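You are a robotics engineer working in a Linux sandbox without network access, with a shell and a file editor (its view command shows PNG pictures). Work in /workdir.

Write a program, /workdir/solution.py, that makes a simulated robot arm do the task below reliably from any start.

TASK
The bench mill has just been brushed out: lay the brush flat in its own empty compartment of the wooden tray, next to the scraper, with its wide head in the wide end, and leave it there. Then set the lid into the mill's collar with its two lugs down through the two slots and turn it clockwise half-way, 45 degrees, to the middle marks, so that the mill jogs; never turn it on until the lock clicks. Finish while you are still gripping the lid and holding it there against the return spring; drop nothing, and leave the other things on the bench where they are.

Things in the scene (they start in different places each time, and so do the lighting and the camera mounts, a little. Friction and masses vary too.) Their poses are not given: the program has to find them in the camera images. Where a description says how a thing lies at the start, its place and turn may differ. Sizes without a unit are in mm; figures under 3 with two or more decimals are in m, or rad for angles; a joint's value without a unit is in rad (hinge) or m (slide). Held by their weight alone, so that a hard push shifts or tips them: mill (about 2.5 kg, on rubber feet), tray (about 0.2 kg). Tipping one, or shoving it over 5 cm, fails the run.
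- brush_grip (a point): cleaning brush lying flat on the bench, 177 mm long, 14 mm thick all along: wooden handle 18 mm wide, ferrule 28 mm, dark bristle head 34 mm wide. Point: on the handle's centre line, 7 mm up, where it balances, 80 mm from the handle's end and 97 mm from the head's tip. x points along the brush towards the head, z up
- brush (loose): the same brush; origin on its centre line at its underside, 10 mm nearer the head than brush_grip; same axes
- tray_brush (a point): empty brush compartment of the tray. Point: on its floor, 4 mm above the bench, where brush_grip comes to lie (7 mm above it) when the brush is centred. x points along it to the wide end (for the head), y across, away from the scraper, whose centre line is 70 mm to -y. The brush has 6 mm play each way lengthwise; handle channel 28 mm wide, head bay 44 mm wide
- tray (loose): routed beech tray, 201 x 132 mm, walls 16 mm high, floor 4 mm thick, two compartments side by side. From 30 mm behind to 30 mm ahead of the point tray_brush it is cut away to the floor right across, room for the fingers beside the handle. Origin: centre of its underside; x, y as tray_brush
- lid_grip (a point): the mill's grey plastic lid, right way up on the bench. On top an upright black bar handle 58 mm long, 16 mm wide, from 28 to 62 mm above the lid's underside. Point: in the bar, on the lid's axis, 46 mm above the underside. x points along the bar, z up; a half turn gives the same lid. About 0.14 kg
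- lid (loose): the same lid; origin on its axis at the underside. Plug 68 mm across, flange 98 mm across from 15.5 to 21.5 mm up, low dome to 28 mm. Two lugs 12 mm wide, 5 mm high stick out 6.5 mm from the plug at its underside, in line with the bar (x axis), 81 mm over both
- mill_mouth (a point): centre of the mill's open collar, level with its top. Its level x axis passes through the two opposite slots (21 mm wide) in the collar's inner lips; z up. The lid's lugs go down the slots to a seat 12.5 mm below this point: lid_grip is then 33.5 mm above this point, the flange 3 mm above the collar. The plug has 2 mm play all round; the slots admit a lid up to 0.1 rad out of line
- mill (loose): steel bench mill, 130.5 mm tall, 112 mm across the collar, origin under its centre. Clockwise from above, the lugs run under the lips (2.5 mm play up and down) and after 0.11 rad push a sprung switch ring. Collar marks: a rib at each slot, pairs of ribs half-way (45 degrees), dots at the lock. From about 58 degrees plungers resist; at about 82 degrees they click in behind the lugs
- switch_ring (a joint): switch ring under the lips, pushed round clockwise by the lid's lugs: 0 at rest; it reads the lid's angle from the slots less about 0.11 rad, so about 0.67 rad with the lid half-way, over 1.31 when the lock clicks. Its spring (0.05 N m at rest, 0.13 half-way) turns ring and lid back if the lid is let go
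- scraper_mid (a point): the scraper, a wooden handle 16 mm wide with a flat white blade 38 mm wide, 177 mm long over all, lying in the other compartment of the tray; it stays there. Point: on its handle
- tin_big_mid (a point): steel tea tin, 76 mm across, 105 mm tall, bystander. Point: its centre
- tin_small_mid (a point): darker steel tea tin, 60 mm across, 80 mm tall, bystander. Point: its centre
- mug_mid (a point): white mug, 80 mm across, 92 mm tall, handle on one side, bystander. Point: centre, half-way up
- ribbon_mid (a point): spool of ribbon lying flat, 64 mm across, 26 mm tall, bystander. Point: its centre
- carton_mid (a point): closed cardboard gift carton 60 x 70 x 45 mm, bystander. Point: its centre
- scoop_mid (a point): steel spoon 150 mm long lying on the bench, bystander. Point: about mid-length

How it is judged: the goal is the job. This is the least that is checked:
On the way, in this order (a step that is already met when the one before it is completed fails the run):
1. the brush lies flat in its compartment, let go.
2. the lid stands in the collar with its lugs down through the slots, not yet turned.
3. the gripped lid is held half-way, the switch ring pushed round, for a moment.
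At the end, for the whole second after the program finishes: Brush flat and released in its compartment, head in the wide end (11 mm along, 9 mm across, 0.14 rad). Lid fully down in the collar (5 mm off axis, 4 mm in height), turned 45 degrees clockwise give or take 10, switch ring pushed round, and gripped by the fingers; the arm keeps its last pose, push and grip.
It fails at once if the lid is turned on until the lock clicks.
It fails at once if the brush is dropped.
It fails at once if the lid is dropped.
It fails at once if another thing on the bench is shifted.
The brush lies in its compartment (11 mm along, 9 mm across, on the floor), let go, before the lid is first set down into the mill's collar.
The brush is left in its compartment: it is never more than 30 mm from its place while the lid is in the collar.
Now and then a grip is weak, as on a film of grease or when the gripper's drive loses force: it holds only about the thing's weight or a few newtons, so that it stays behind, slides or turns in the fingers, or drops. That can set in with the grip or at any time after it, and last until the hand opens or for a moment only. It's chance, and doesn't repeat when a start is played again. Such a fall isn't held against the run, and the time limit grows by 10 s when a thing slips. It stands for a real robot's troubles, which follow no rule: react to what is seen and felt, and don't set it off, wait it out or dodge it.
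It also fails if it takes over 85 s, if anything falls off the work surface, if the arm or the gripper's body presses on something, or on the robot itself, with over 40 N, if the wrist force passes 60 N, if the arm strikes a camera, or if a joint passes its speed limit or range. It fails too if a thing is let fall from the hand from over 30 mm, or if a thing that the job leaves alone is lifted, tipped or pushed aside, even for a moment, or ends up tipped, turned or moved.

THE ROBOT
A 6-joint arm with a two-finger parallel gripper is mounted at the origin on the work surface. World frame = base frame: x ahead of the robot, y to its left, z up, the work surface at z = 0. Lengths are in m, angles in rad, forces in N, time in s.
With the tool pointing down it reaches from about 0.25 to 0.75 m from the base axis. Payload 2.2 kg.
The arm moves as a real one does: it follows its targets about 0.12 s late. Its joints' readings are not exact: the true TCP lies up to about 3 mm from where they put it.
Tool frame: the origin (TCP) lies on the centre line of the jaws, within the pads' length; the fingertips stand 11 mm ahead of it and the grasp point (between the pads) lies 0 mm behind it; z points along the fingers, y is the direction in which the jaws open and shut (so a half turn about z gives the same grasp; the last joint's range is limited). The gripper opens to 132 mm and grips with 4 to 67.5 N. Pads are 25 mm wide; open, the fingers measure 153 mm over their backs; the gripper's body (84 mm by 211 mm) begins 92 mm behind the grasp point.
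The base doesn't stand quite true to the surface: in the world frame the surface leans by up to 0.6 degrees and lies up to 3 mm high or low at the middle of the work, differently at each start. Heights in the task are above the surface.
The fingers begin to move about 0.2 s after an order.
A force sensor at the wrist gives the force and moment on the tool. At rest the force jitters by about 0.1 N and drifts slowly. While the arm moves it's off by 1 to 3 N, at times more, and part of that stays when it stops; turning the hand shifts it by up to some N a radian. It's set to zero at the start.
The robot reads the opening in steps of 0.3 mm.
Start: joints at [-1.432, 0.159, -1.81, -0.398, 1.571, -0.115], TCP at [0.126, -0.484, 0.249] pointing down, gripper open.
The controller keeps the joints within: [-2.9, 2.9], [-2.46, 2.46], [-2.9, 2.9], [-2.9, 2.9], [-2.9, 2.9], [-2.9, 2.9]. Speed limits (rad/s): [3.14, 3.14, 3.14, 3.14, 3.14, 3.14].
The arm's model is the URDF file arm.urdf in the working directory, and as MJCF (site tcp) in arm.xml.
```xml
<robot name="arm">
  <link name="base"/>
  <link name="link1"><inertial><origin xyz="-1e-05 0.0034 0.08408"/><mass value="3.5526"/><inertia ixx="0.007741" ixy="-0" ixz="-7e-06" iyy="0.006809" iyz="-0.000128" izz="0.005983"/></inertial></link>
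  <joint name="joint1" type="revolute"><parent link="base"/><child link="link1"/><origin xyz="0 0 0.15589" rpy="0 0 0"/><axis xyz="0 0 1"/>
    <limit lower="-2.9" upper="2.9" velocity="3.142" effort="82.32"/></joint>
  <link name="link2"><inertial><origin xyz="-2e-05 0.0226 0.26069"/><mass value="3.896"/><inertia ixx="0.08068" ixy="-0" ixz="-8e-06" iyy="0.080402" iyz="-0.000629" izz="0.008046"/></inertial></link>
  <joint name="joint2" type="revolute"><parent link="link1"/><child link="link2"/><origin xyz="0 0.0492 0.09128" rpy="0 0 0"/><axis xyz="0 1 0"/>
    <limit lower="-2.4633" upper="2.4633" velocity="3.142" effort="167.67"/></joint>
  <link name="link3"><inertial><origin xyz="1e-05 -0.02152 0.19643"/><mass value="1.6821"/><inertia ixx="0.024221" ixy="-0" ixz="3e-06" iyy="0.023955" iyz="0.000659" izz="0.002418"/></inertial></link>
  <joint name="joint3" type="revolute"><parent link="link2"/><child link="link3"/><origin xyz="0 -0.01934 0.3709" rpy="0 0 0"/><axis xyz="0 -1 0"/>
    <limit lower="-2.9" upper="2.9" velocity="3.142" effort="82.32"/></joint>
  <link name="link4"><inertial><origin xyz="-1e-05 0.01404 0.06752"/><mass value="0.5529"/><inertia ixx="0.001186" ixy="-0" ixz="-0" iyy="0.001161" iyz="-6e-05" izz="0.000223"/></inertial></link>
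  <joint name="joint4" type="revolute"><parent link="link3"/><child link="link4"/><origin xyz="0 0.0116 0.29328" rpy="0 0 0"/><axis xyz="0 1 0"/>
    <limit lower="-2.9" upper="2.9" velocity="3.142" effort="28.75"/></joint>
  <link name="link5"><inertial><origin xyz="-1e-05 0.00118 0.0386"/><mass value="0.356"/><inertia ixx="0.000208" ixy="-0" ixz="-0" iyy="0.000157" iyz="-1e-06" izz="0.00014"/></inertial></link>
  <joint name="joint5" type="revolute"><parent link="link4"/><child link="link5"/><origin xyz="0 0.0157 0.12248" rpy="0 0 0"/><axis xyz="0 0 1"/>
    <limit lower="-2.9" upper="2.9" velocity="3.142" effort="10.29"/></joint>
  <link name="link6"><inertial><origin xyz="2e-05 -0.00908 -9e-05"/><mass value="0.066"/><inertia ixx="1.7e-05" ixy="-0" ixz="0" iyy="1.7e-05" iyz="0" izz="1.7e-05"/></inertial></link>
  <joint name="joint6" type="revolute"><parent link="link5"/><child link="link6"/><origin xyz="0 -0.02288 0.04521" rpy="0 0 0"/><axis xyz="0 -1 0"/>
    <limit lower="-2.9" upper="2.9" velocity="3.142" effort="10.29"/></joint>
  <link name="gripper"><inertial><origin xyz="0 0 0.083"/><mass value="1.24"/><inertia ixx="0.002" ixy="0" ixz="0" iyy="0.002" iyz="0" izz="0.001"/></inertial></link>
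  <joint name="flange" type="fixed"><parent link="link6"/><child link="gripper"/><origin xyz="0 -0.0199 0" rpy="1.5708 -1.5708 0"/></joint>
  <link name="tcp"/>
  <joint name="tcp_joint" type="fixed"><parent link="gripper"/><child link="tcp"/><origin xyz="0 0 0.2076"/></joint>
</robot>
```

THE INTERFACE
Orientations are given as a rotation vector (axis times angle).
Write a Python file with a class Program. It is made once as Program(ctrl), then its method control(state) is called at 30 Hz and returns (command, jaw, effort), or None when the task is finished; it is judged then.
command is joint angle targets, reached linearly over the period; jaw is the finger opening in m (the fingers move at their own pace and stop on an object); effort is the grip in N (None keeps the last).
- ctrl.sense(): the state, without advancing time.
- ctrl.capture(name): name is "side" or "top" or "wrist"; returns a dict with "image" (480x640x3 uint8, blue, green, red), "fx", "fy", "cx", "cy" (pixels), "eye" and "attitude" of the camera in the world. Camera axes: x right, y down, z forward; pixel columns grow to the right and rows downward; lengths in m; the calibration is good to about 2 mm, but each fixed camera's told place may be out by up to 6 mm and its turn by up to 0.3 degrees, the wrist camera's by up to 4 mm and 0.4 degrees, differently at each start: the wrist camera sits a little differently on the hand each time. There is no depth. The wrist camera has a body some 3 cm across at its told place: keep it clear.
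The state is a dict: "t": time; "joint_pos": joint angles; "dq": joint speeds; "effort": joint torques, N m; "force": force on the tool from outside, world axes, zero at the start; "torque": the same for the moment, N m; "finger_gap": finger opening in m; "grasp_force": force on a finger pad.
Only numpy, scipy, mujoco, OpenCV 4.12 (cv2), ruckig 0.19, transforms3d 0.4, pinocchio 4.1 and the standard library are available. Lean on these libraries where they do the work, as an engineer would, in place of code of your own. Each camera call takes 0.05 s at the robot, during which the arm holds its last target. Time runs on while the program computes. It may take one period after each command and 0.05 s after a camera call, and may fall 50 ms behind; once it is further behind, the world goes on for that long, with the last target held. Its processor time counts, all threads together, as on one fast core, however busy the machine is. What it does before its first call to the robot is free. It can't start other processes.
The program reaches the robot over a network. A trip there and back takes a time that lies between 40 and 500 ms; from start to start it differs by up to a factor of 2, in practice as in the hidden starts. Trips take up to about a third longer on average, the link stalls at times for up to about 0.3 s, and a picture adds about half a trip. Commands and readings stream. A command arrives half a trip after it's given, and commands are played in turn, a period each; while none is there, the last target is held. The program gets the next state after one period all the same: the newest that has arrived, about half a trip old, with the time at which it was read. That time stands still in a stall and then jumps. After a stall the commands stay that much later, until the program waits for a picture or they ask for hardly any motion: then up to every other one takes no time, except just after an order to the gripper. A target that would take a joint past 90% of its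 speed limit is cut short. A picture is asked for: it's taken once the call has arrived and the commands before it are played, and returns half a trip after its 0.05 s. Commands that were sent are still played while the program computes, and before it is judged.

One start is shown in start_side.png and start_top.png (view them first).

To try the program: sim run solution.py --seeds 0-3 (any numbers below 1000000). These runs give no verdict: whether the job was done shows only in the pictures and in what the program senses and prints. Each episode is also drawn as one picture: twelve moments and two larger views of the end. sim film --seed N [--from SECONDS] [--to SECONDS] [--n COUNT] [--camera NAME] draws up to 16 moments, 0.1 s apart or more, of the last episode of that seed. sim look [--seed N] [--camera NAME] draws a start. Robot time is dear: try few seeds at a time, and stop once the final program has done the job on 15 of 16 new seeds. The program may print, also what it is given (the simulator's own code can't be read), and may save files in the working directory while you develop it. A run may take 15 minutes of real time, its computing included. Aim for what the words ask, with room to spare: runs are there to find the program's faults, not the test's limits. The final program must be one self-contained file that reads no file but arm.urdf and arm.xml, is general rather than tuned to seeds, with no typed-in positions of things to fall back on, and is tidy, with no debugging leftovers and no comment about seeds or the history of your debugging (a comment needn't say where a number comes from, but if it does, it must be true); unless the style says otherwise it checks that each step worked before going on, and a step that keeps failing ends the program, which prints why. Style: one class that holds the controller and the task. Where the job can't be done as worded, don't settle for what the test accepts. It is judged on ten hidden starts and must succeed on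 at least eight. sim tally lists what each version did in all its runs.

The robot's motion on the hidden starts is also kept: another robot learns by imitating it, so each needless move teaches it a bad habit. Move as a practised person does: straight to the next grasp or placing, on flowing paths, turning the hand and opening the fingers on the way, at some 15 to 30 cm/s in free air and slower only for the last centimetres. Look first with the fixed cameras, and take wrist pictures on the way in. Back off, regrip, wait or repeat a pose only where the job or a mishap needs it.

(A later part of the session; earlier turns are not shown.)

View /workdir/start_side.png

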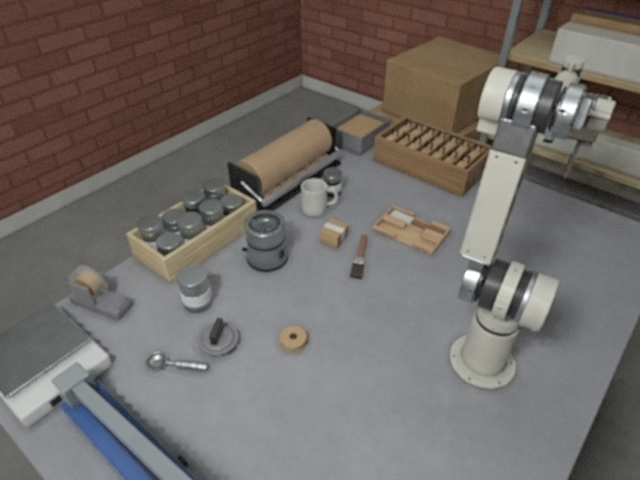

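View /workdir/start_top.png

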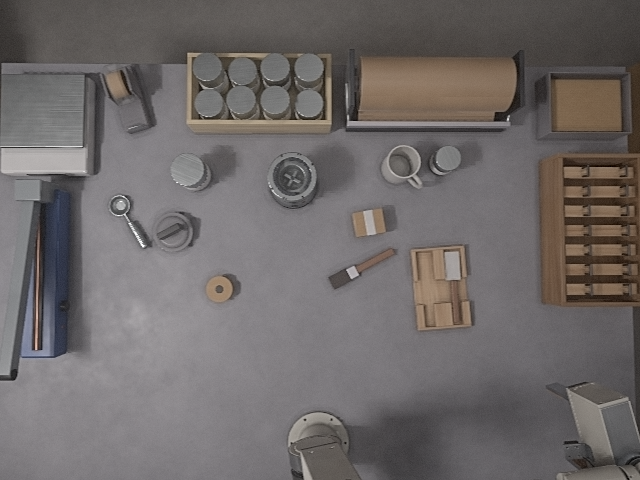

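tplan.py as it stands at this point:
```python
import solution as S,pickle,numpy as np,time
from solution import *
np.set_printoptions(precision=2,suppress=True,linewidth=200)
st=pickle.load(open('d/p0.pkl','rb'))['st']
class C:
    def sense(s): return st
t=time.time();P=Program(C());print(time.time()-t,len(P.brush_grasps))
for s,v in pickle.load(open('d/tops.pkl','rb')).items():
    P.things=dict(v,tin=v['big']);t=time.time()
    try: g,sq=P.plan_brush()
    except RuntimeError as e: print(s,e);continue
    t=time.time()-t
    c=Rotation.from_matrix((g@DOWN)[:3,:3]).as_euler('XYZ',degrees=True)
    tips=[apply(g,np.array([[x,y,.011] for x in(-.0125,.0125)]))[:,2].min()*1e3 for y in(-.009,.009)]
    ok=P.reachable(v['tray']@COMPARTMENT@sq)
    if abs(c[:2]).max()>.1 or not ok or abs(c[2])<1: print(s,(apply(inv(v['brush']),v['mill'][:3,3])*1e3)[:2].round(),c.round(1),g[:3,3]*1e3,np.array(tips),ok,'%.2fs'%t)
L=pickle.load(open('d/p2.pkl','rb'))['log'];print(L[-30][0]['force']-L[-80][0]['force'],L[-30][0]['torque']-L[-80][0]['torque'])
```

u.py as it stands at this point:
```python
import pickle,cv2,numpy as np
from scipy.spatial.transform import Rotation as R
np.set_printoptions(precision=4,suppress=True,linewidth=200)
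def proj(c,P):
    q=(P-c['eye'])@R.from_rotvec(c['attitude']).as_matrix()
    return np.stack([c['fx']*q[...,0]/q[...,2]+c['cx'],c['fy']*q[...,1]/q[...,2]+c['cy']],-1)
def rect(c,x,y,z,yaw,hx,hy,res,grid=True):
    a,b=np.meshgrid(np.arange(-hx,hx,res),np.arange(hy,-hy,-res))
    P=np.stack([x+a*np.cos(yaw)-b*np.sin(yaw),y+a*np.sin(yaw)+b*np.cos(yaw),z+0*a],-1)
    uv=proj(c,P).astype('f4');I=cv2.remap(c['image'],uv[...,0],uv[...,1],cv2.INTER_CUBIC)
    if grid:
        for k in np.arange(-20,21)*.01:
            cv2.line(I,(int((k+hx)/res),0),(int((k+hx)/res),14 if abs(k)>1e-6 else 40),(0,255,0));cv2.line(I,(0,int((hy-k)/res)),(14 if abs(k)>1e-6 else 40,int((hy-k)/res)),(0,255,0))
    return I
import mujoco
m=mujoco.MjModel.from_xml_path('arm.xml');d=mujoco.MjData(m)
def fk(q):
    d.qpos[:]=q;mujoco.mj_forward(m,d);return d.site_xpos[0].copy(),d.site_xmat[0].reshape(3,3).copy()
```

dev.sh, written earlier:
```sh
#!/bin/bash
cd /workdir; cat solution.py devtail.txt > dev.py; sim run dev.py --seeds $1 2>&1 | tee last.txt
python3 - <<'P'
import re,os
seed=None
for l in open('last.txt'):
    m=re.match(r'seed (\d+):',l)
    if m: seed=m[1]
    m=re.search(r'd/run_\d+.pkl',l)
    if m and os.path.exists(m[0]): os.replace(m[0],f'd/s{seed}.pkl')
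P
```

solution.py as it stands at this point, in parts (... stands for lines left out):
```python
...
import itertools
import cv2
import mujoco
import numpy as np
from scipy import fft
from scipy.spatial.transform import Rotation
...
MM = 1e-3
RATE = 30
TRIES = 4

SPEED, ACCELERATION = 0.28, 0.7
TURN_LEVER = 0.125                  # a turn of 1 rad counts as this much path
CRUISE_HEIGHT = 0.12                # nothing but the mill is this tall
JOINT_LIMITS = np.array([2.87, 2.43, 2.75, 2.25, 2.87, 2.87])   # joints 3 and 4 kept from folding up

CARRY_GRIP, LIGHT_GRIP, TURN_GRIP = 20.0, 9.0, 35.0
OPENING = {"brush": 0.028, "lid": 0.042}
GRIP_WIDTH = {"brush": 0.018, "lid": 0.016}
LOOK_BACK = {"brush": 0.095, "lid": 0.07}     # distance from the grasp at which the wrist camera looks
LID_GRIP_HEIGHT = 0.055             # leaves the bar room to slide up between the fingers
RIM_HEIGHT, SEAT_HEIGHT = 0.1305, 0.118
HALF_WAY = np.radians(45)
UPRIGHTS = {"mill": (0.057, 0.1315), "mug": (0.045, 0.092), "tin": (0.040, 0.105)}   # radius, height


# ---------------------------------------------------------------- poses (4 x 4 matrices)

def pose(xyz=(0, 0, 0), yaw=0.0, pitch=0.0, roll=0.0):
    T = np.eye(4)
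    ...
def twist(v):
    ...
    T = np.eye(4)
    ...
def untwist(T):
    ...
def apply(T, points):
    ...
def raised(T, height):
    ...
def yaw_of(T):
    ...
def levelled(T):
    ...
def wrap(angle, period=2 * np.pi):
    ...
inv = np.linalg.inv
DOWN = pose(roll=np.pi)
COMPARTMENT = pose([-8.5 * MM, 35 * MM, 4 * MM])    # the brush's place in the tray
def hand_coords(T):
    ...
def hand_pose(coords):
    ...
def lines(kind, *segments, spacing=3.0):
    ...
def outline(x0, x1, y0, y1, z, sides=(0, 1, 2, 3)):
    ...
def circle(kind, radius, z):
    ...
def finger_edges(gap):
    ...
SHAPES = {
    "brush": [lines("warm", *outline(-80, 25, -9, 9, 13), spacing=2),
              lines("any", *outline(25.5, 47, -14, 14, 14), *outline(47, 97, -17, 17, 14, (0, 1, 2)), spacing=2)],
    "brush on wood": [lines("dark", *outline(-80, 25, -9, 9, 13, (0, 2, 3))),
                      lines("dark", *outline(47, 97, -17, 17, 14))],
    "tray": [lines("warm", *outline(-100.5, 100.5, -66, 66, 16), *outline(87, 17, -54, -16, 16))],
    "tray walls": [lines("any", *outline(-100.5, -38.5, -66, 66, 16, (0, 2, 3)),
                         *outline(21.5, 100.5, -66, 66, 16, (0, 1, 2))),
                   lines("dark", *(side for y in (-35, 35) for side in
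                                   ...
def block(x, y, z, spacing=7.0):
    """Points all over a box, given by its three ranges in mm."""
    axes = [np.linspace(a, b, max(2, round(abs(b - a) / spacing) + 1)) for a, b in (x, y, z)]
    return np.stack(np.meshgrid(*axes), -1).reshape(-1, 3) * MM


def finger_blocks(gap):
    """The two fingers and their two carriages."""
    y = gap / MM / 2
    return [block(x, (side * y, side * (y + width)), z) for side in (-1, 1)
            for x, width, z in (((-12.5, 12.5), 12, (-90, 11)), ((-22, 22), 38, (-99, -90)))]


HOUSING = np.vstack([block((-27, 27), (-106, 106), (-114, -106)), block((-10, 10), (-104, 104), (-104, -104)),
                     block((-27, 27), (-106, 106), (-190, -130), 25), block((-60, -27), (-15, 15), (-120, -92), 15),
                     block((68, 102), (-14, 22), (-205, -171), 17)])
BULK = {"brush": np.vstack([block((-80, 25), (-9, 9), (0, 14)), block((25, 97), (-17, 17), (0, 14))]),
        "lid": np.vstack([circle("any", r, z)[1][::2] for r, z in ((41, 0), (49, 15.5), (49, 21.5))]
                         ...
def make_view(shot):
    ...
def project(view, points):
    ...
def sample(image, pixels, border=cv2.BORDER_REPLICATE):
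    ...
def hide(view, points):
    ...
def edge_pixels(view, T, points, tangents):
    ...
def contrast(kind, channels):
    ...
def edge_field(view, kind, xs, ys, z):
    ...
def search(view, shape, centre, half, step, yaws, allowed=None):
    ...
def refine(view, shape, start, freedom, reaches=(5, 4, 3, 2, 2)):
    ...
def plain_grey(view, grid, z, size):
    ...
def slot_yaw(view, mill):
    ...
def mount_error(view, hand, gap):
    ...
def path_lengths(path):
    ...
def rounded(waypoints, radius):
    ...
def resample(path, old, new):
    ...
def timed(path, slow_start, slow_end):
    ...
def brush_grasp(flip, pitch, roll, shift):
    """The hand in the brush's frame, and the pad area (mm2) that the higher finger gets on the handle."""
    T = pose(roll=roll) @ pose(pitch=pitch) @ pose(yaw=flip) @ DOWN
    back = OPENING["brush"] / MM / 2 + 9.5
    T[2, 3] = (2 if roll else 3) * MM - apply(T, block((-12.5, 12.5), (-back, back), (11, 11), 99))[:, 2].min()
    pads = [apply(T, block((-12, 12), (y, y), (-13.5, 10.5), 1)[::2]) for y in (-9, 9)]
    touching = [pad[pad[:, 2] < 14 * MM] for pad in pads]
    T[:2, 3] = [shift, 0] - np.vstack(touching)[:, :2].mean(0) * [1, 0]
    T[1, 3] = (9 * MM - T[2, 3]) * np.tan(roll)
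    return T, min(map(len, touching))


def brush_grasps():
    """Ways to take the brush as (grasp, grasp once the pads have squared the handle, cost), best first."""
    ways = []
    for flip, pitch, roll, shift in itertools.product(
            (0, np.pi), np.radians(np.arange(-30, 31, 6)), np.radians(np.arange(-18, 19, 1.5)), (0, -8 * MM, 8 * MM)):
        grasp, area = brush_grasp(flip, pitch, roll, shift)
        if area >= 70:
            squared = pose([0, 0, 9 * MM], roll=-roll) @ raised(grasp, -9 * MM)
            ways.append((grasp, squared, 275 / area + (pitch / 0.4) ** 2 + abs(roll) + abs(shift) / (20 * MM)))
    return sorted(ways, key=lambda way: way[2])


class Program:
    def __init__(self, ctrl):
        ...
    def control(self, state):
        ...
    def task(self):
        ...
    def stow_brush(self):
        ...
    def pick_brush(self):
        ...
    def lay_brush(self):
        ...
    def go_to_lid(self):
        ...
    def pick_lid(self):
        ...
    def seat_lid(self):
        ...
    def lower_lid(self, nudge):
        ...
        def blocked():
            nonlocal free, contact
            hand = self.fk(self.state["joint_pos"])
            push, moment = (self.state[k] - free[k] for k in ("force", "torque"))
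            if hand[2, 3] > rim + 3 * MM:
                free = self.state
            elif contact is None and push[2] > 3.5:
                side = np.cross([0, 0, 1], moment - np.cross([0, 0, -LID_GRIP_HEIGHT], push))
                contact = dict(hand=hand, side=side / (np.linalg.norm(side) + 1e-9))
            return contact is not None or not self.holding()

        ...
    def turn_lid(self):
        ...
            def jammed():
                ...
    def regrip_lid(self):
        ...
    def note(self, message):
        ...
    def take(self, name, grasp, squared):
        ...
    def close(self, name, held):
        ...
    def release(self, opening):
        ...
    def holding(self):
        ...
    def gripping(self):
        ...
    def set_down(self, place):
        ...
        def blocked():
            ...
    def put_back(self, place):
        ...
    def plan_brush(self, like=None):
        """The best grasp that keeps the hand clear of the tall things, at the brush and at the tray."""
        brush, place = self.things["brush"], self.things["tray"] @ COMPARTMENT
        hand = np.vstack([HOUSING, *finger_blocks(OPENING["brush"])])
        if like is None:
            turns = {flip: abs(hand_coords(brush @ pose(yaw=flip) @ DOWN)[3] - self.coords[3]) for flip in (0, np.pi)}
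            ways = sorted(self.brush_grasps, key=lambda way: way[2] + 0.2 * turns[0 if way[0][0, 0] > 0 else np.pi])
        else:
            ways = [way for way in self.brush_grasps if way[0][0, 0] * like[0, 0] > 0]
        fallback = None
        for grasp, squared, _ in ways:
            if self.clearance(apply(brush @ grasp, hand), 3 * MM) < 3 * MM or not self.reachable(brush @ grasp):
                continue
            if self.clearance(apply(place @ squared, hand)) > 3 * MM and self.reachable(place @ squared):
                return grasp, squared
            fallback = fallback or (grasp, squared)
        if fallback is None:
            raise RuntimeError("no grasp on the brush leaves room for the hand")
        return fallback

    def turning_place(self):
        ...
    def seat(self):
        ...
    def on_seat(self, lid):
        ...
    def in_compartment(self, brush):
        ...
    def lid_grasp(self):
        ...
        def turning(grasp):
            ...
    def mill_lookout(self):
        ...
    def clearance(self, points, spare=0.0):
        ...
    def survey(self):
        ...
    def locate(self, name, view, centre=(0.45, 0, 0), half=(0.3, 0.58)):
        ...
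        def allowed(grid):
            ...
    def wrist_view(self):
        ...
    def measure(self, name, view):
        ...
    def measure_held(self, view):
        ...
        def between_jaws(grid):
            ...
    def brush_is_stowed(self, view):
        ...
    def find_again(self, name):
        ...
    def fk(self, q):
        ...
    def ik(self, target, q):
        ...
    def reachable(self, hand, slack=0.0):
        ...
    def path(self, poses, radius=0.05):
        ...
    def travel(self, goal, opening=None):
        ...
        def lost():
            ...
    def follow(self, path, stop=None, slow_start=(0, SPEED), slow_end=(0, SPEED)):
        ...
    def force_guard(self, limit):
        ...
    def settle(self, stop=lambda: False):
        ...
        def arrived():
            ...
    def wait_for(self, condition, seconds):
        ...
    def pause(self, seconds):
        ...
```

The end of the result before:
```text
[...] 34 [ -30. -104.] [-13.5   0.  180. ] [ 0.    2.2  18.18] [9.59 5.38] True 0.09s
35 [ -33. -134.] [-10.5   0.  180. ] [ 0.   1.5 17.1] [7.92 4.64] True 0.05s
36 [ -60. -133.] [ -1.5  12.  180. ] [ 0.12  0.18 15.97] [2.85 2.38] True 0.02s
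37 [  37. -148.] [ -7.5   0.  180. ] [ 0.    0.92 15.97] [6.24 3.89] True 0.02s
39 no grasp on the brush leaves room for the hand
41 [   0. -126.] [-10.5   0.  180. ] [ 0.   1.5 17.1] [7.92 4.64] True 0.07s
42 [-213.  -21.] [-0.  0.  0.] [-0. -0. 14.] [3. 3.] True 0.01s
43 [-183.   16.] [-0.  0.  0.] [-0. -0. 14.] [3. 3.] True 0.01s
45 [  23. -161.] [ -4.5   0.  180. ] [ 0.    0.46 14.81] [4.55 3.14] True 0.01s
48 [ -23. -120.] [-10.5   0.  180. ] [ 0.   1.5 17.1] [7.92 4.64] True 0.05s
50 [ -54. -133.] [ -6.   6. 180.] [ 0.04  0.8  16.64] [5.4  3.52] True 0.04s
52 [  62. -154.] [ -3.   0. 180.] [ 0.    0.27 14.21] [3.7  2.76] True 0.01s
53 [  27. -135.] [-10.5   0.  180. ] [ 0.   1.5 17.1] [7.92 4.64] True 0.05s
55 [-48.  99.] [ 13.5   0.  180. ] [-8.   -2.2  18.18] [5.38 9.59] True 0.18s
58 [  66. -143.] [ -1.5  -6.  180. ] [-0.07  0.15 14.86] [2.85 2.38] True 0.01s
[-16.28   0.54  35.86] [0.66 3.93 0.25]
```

```bash
cd /workdir; python3 - <<'E'
s=open('solution.py').read()
s=s.replace("np.linspace(a, b, max(2, round(abs(b - a) / spacing) + 1))","np.linspace(a, b, int(np.ceil(abs(b - a) / spacing)) + 1)")
s=s.replace("(-13.5, 10.5), 1)[::2])","(-13.5, 10.5), 1))")
s=s.replace("np.cross([0, 0, -LID_GRIP_HEIGHT], push)","np.cross([0, 0, -SENSOR_TO_TCP - LID_GRIP_HEIGHT], push)")
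s=s.replace("JOINT_LIMITS =","SENSOR_TO_TCP = 0.2076\nJOINT_LIMITS =")
s=s.replace('''        for grasp, squared, _ in ways:
            if self.clearance(apply(brush @ grasp, hand), 3 * MM) < 3 * MM or''','''        for margin, (grasp, squared, _) in itertools.product((3 * MM, 1.5 * MM), ways):
            if self.clearance(apply(brush @ grasp, hand), margin) < margin or''')
s=s.replace("((-12.5, 12.5), 12, (-90, 11))","((-12.5, 12.5), 10.5, (-90, 11))").replace('"mill": (0.057,','"mill": (0.056,')
s=s.replace("if area >= 70","if area >= 70")
open('solution.py','w').write(s)
E
python3 tplan.py | grep -E '^(39|4|55) '; ./dev.sh 1
cat > show.py <<'E'
import sys,pickle,cv2,numpy as np
from solution import *
from u import fk
np.set_printoptions(precision=1,suppress=True,linewidth=220)
def load(s): return pickle.load(open(f'd/s{s}.pkl','rb'))
def overlay(D,i):
    n,c,st=D['shots'][i];I=c['image'].copy();v=make_view(c)
    for k,cam,ps,T,f,name,_ in D['fits']:
        if k==i:
            v['camera']=cam
            for p in ps:
                for u in project(v,apply(T,p[::2])): cv2.circle(I,tuple(np.rint(u).astype(int)),0,(0,255,0) if f>.5 else (0,0,255),-1)
    cv2.putText(I,'%.1f'%st['t'],(5,20),0,.6,(0,255,255));return I
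def summary(D):
    print('mount',[m[:3]*1e3 for m in D['me']],'top',D['top']*1e3)
    for k,cam,ps,T,f,name,S in D['fits']:
        if name!='fingers' and k!=1: print('  ',k,name,T[:3,3]*1e3,Rotation.from_matrix(T[:3,:3]).as_euler('ZYX',degrees=True),'fit %.2f'%f)
def phases(D):
    w=None
    for l in D['log']:
        if l['where']!=w or l['cpu']>.05: w=l['where'];print('  %.2f'%l['st']['t'],w,'cpu %.2f'%l['cpu'],'gap %.1f gf %.1f'%(l['st']['finger_gap']*1e3,l['st']['grasp_force']),'' if l['held'] is None else inv(l['held'])[:3,3]*1e3)
def trace(D,a,b,k=2):
    for l in [l for l in D['log'] if a<=l['st']['t']<=b][::k]:
        st=l['st'];p,M=fk(st['joint_pos']);print('%.2f'%st['t'],l['where'][-22:],l['coords'][:3]*1e3,p*1e3,'%.1f'%np.degrees(np.arctan2(M[1,0],M[0,0])),st['force'],st['torque']*100,'%.1f %.1f'%(st['finger_gap']*1e3,st['grasp_force']))
if __name__=='__main__':
    D=load(sys.argv[1]);summary(D);phases(D)
    I=[overlay(D,i) for i in range(1,len(D['shots']))];I+=[0*I[0]]*(-len(I)%3)
    cv2.imwrite('m.png',np.vstack([np.hstack(I[i:i+3]) for i in range(0,len(I),3)]))
    if len(sys.argv)>2: trace(D,*map(float,sys.argv[2:4]))
E
python3 show.py 1
```

View /workdir/m.png

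```text
4 [-18. -99.] [-13.5   0.  180. ] [ 0.    2.2  18.18] [9.59 5.38] True 0.06s
39 [ 5. 86.] [ 16.5   0.  180. ] [ 0.   -3.03 19.22] [ 6.12 11.23] True 0.26s
55 [-48.  99.] [ 12.   0. 180.] [-8.   -1.84 17.65] [5.01 8.76] True 0.20s
seed 1: ran (40.52 s, 1.04 s of it while the program computed)
  peaks (forces smoothed over 0.04 s; joint_speed as a share of its limit): {'wrist_N': 1.69, 'joint_speed': 0.46}
  printed:
    15.0 s: the brush is not in its place
    32.9 s: the brush is not in its place
    35.0 s: the brush is not in its place
    37.2 s: the brush is not in its place
    Giving up: the brush does not stay in its compartment
    d/run_4376831.pkl
seed 1 drawn, picture: /workdir/pics/film_7_1.png
1 run
mount [array([-1.6, -3.4, -1.7]), array([-1.3, -3.6, -2. ]), array([-1.2, -3.5, -2. ]), array([-1.1, -3.4, -2.1]), array([-1.3, -3.6, -2.1]), array([-1.4, -3.6, -2. ]), array([-1.4, -3.6, -2.1])] top [ 1.2 -6.2 -1.1]
   2 brush [540.8 -59.2  -1.1] [150.  -0.   0.] fit 0.91
   3 brush [ 396.6 -245.8   81.4] [14.  0.  0.] fit 0.91
   3 tray walls [ 408.3 -282.5   -0.7] [15.8  0.   0. ] fit 0.92
   4 tray [ 402.5 -271.     0.4] [15.6 -0.  -0. ] fit 0.64
   5 brush [570.7 306.7  -0.7] [156.3   0.    0. ] fit 0.10
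   6 tray [ 403.9 -276.8    0.4] [15.6 -0.  -0. ] fit 0.63
   6 brush [ 388.6 -243.9   -0.7] [ 5.9 -0.   0. ] fit 0.61
   7 tray [ 403.7 -277.     0.4] [15.7 -0.  -0. ] fit 0.60
   7 brush [ 388.6 -244.2   -0.7] [ 6.9 -0.  -0. ] fit 0.62
   8 brush [ 388.2 -250.4    2.2] [12.1 -0.   0. ] fit 0.60
   9 brush [ 391.5 -252.2   85.9] [15.9  0.   0. ] fit 0.93
   9 tray walls [ 407.3 -280.6   -1.6] [14.1  0.   0. ] fit 0.97
   10 tray [ 401.9 -269.4   -0.5] [14.1 -0.  -0. ] fit 0.68
   11 brush [454.9 382.6  -1.6] [-42.1  -0.    0. ] fit 0.19
   12 tray [ 411.1 -273.3   -0.5] [14.1 -0.  -0. ] fit 0.67
   12 brush [ 390.5 -246.4   -1.6] [10.3 -0.  -0. ] fit 0.78
   13 tray [ 401.9 -269.4   -0.5] [14.1 -0.  -0. ] fit 0.69
   14 brush [462.1 374.7  -1.6] [-41.9  -0.    0. ] fit 0.20
   15 tray [ 411.  -273.4   -0.5] [14.1 -0.  -0. ] fit 0.68
   15 brush [ 390.5 -246.5   -1.6] [10.4 -0.  -0. ] fit 0.77
   16 tray [ 402.  -269.4   -0.5] [14.1 -0.  -0. ] fit 0.69
   17 brush [454.3 382.5  -1.6] [-41.9   0.    0. ] fit 0.16
   18 tray [ 411.1 -273.3   -0.5] [14.1 -0.  -0. ] fit 0.66
   18 brush [ 390.6 -246.2   -1.6] [10.1 -0.  -0. ] fit 0.78
  0.00 stow_brush/pick_brush/travel/follow cpu 1.30 gap 132.4 gf 0.0 
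  3.83 stow_brush/pick_brush/take/follow cpu 0.16 gap 28.1 gf 0.0 
  5.26 stow_brush/pick_brush/take/close/wait_for cpu 0.00 gap 28.1 gf 0.0 [ 0.  0. 14.]
  5.76 stow_brush/lay_brush/travel/follow cpu 0.01 gap 17.8 gf 20.0 [ 0.  0. 14.]
  8.32 stow_brush/lay_brush/set_down/follow cpu 0.32 gap 17.8 gf 20.0 [-0.6  0.2 20. ]
  9.91 stow_brush/lay_brush/set_down/pause cpu 0.00 gap 17.8 gf 9.0 [-0.6  0.2 20. ]
  10.01 stow_brush/lay_brush/set_down/release/wait_for cpu 0.00 gap 17.8 gf 9.0 
  10.49 go_to_lid/travel/follow cpu 0.08 gap 25.5 gf 0.0 
  15.00 find_again/follow cpu 0.07 gap 42.1 gf 0.0 
  15.70 find_again/pause cpu 0.00 gap 42.1 gf 0.0 
  16.00 find_again/travel/follow cpu 0.63 gap 28.4 gf 0.0 
  21.13 stow_brush/pick_brush/travel/follow cpu 0.43 gap 28.1 gf 0.0 
  23.82 stow_brush/pick_brush/take/follow cpu 0.16 gap 28.1 gf 0.0 
  25.25 stow_brush/pick_brush/take/close/wait_for cpu 0.00 gap 28.1 gf 0.0 [-0. -0. 14.]
  25.77 stow_brush/lay_brush/travel/follow cpu 0.01 gap 17.8 gf 19.9 [-0. -0. 14.]
  27.18 stow_brush/lay_brush/set_down/follow cpu 0.28 gap 17.8 gf 20.0 [-0.8 -0.1 14.8]
  28.80 stow_brush/lay_brush/set_down/pause cpu 0.00 gap 18.1 gf 9.0 [-0.8 -0.1 14.8]
  28.92 stow_brush/lay_brush/set_down/release/wait_for cpu 0.00 gap 18.1 gf 9.0 
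  29.43 go_to_lid/travel/follow cpu 0.06 gap 26.8 gf 0.0 
  32.88 find_again/follow cpu 0.07 gap 42.1 gf 0.0 
  33.58 find_again/pause cpu 0.00 gap 42.1 gf 0.0 
  33.87 go_to_lid/travel/follow cpu 0.71 gap 28.4 gf 0.0 
  35.05 find_again/follow cpu 0.07 gap 28.1 gf 0.0 
  35.73 find_again/pause cpu 0.00 gap 28.1 gf 0.0 
  36.03 go_to_lid/travel/follow cpu 0.61 gap 28.1 gf 0.0 
  37.23 find_again/follow cpu 0.07 gap 28.1 gf 0.0 
  37.92 find_again/pause cpu 0.00 gap 28.1 gf 0.0 
  38.23  cpu 0.64 gap 28.1 gf 0.0
```

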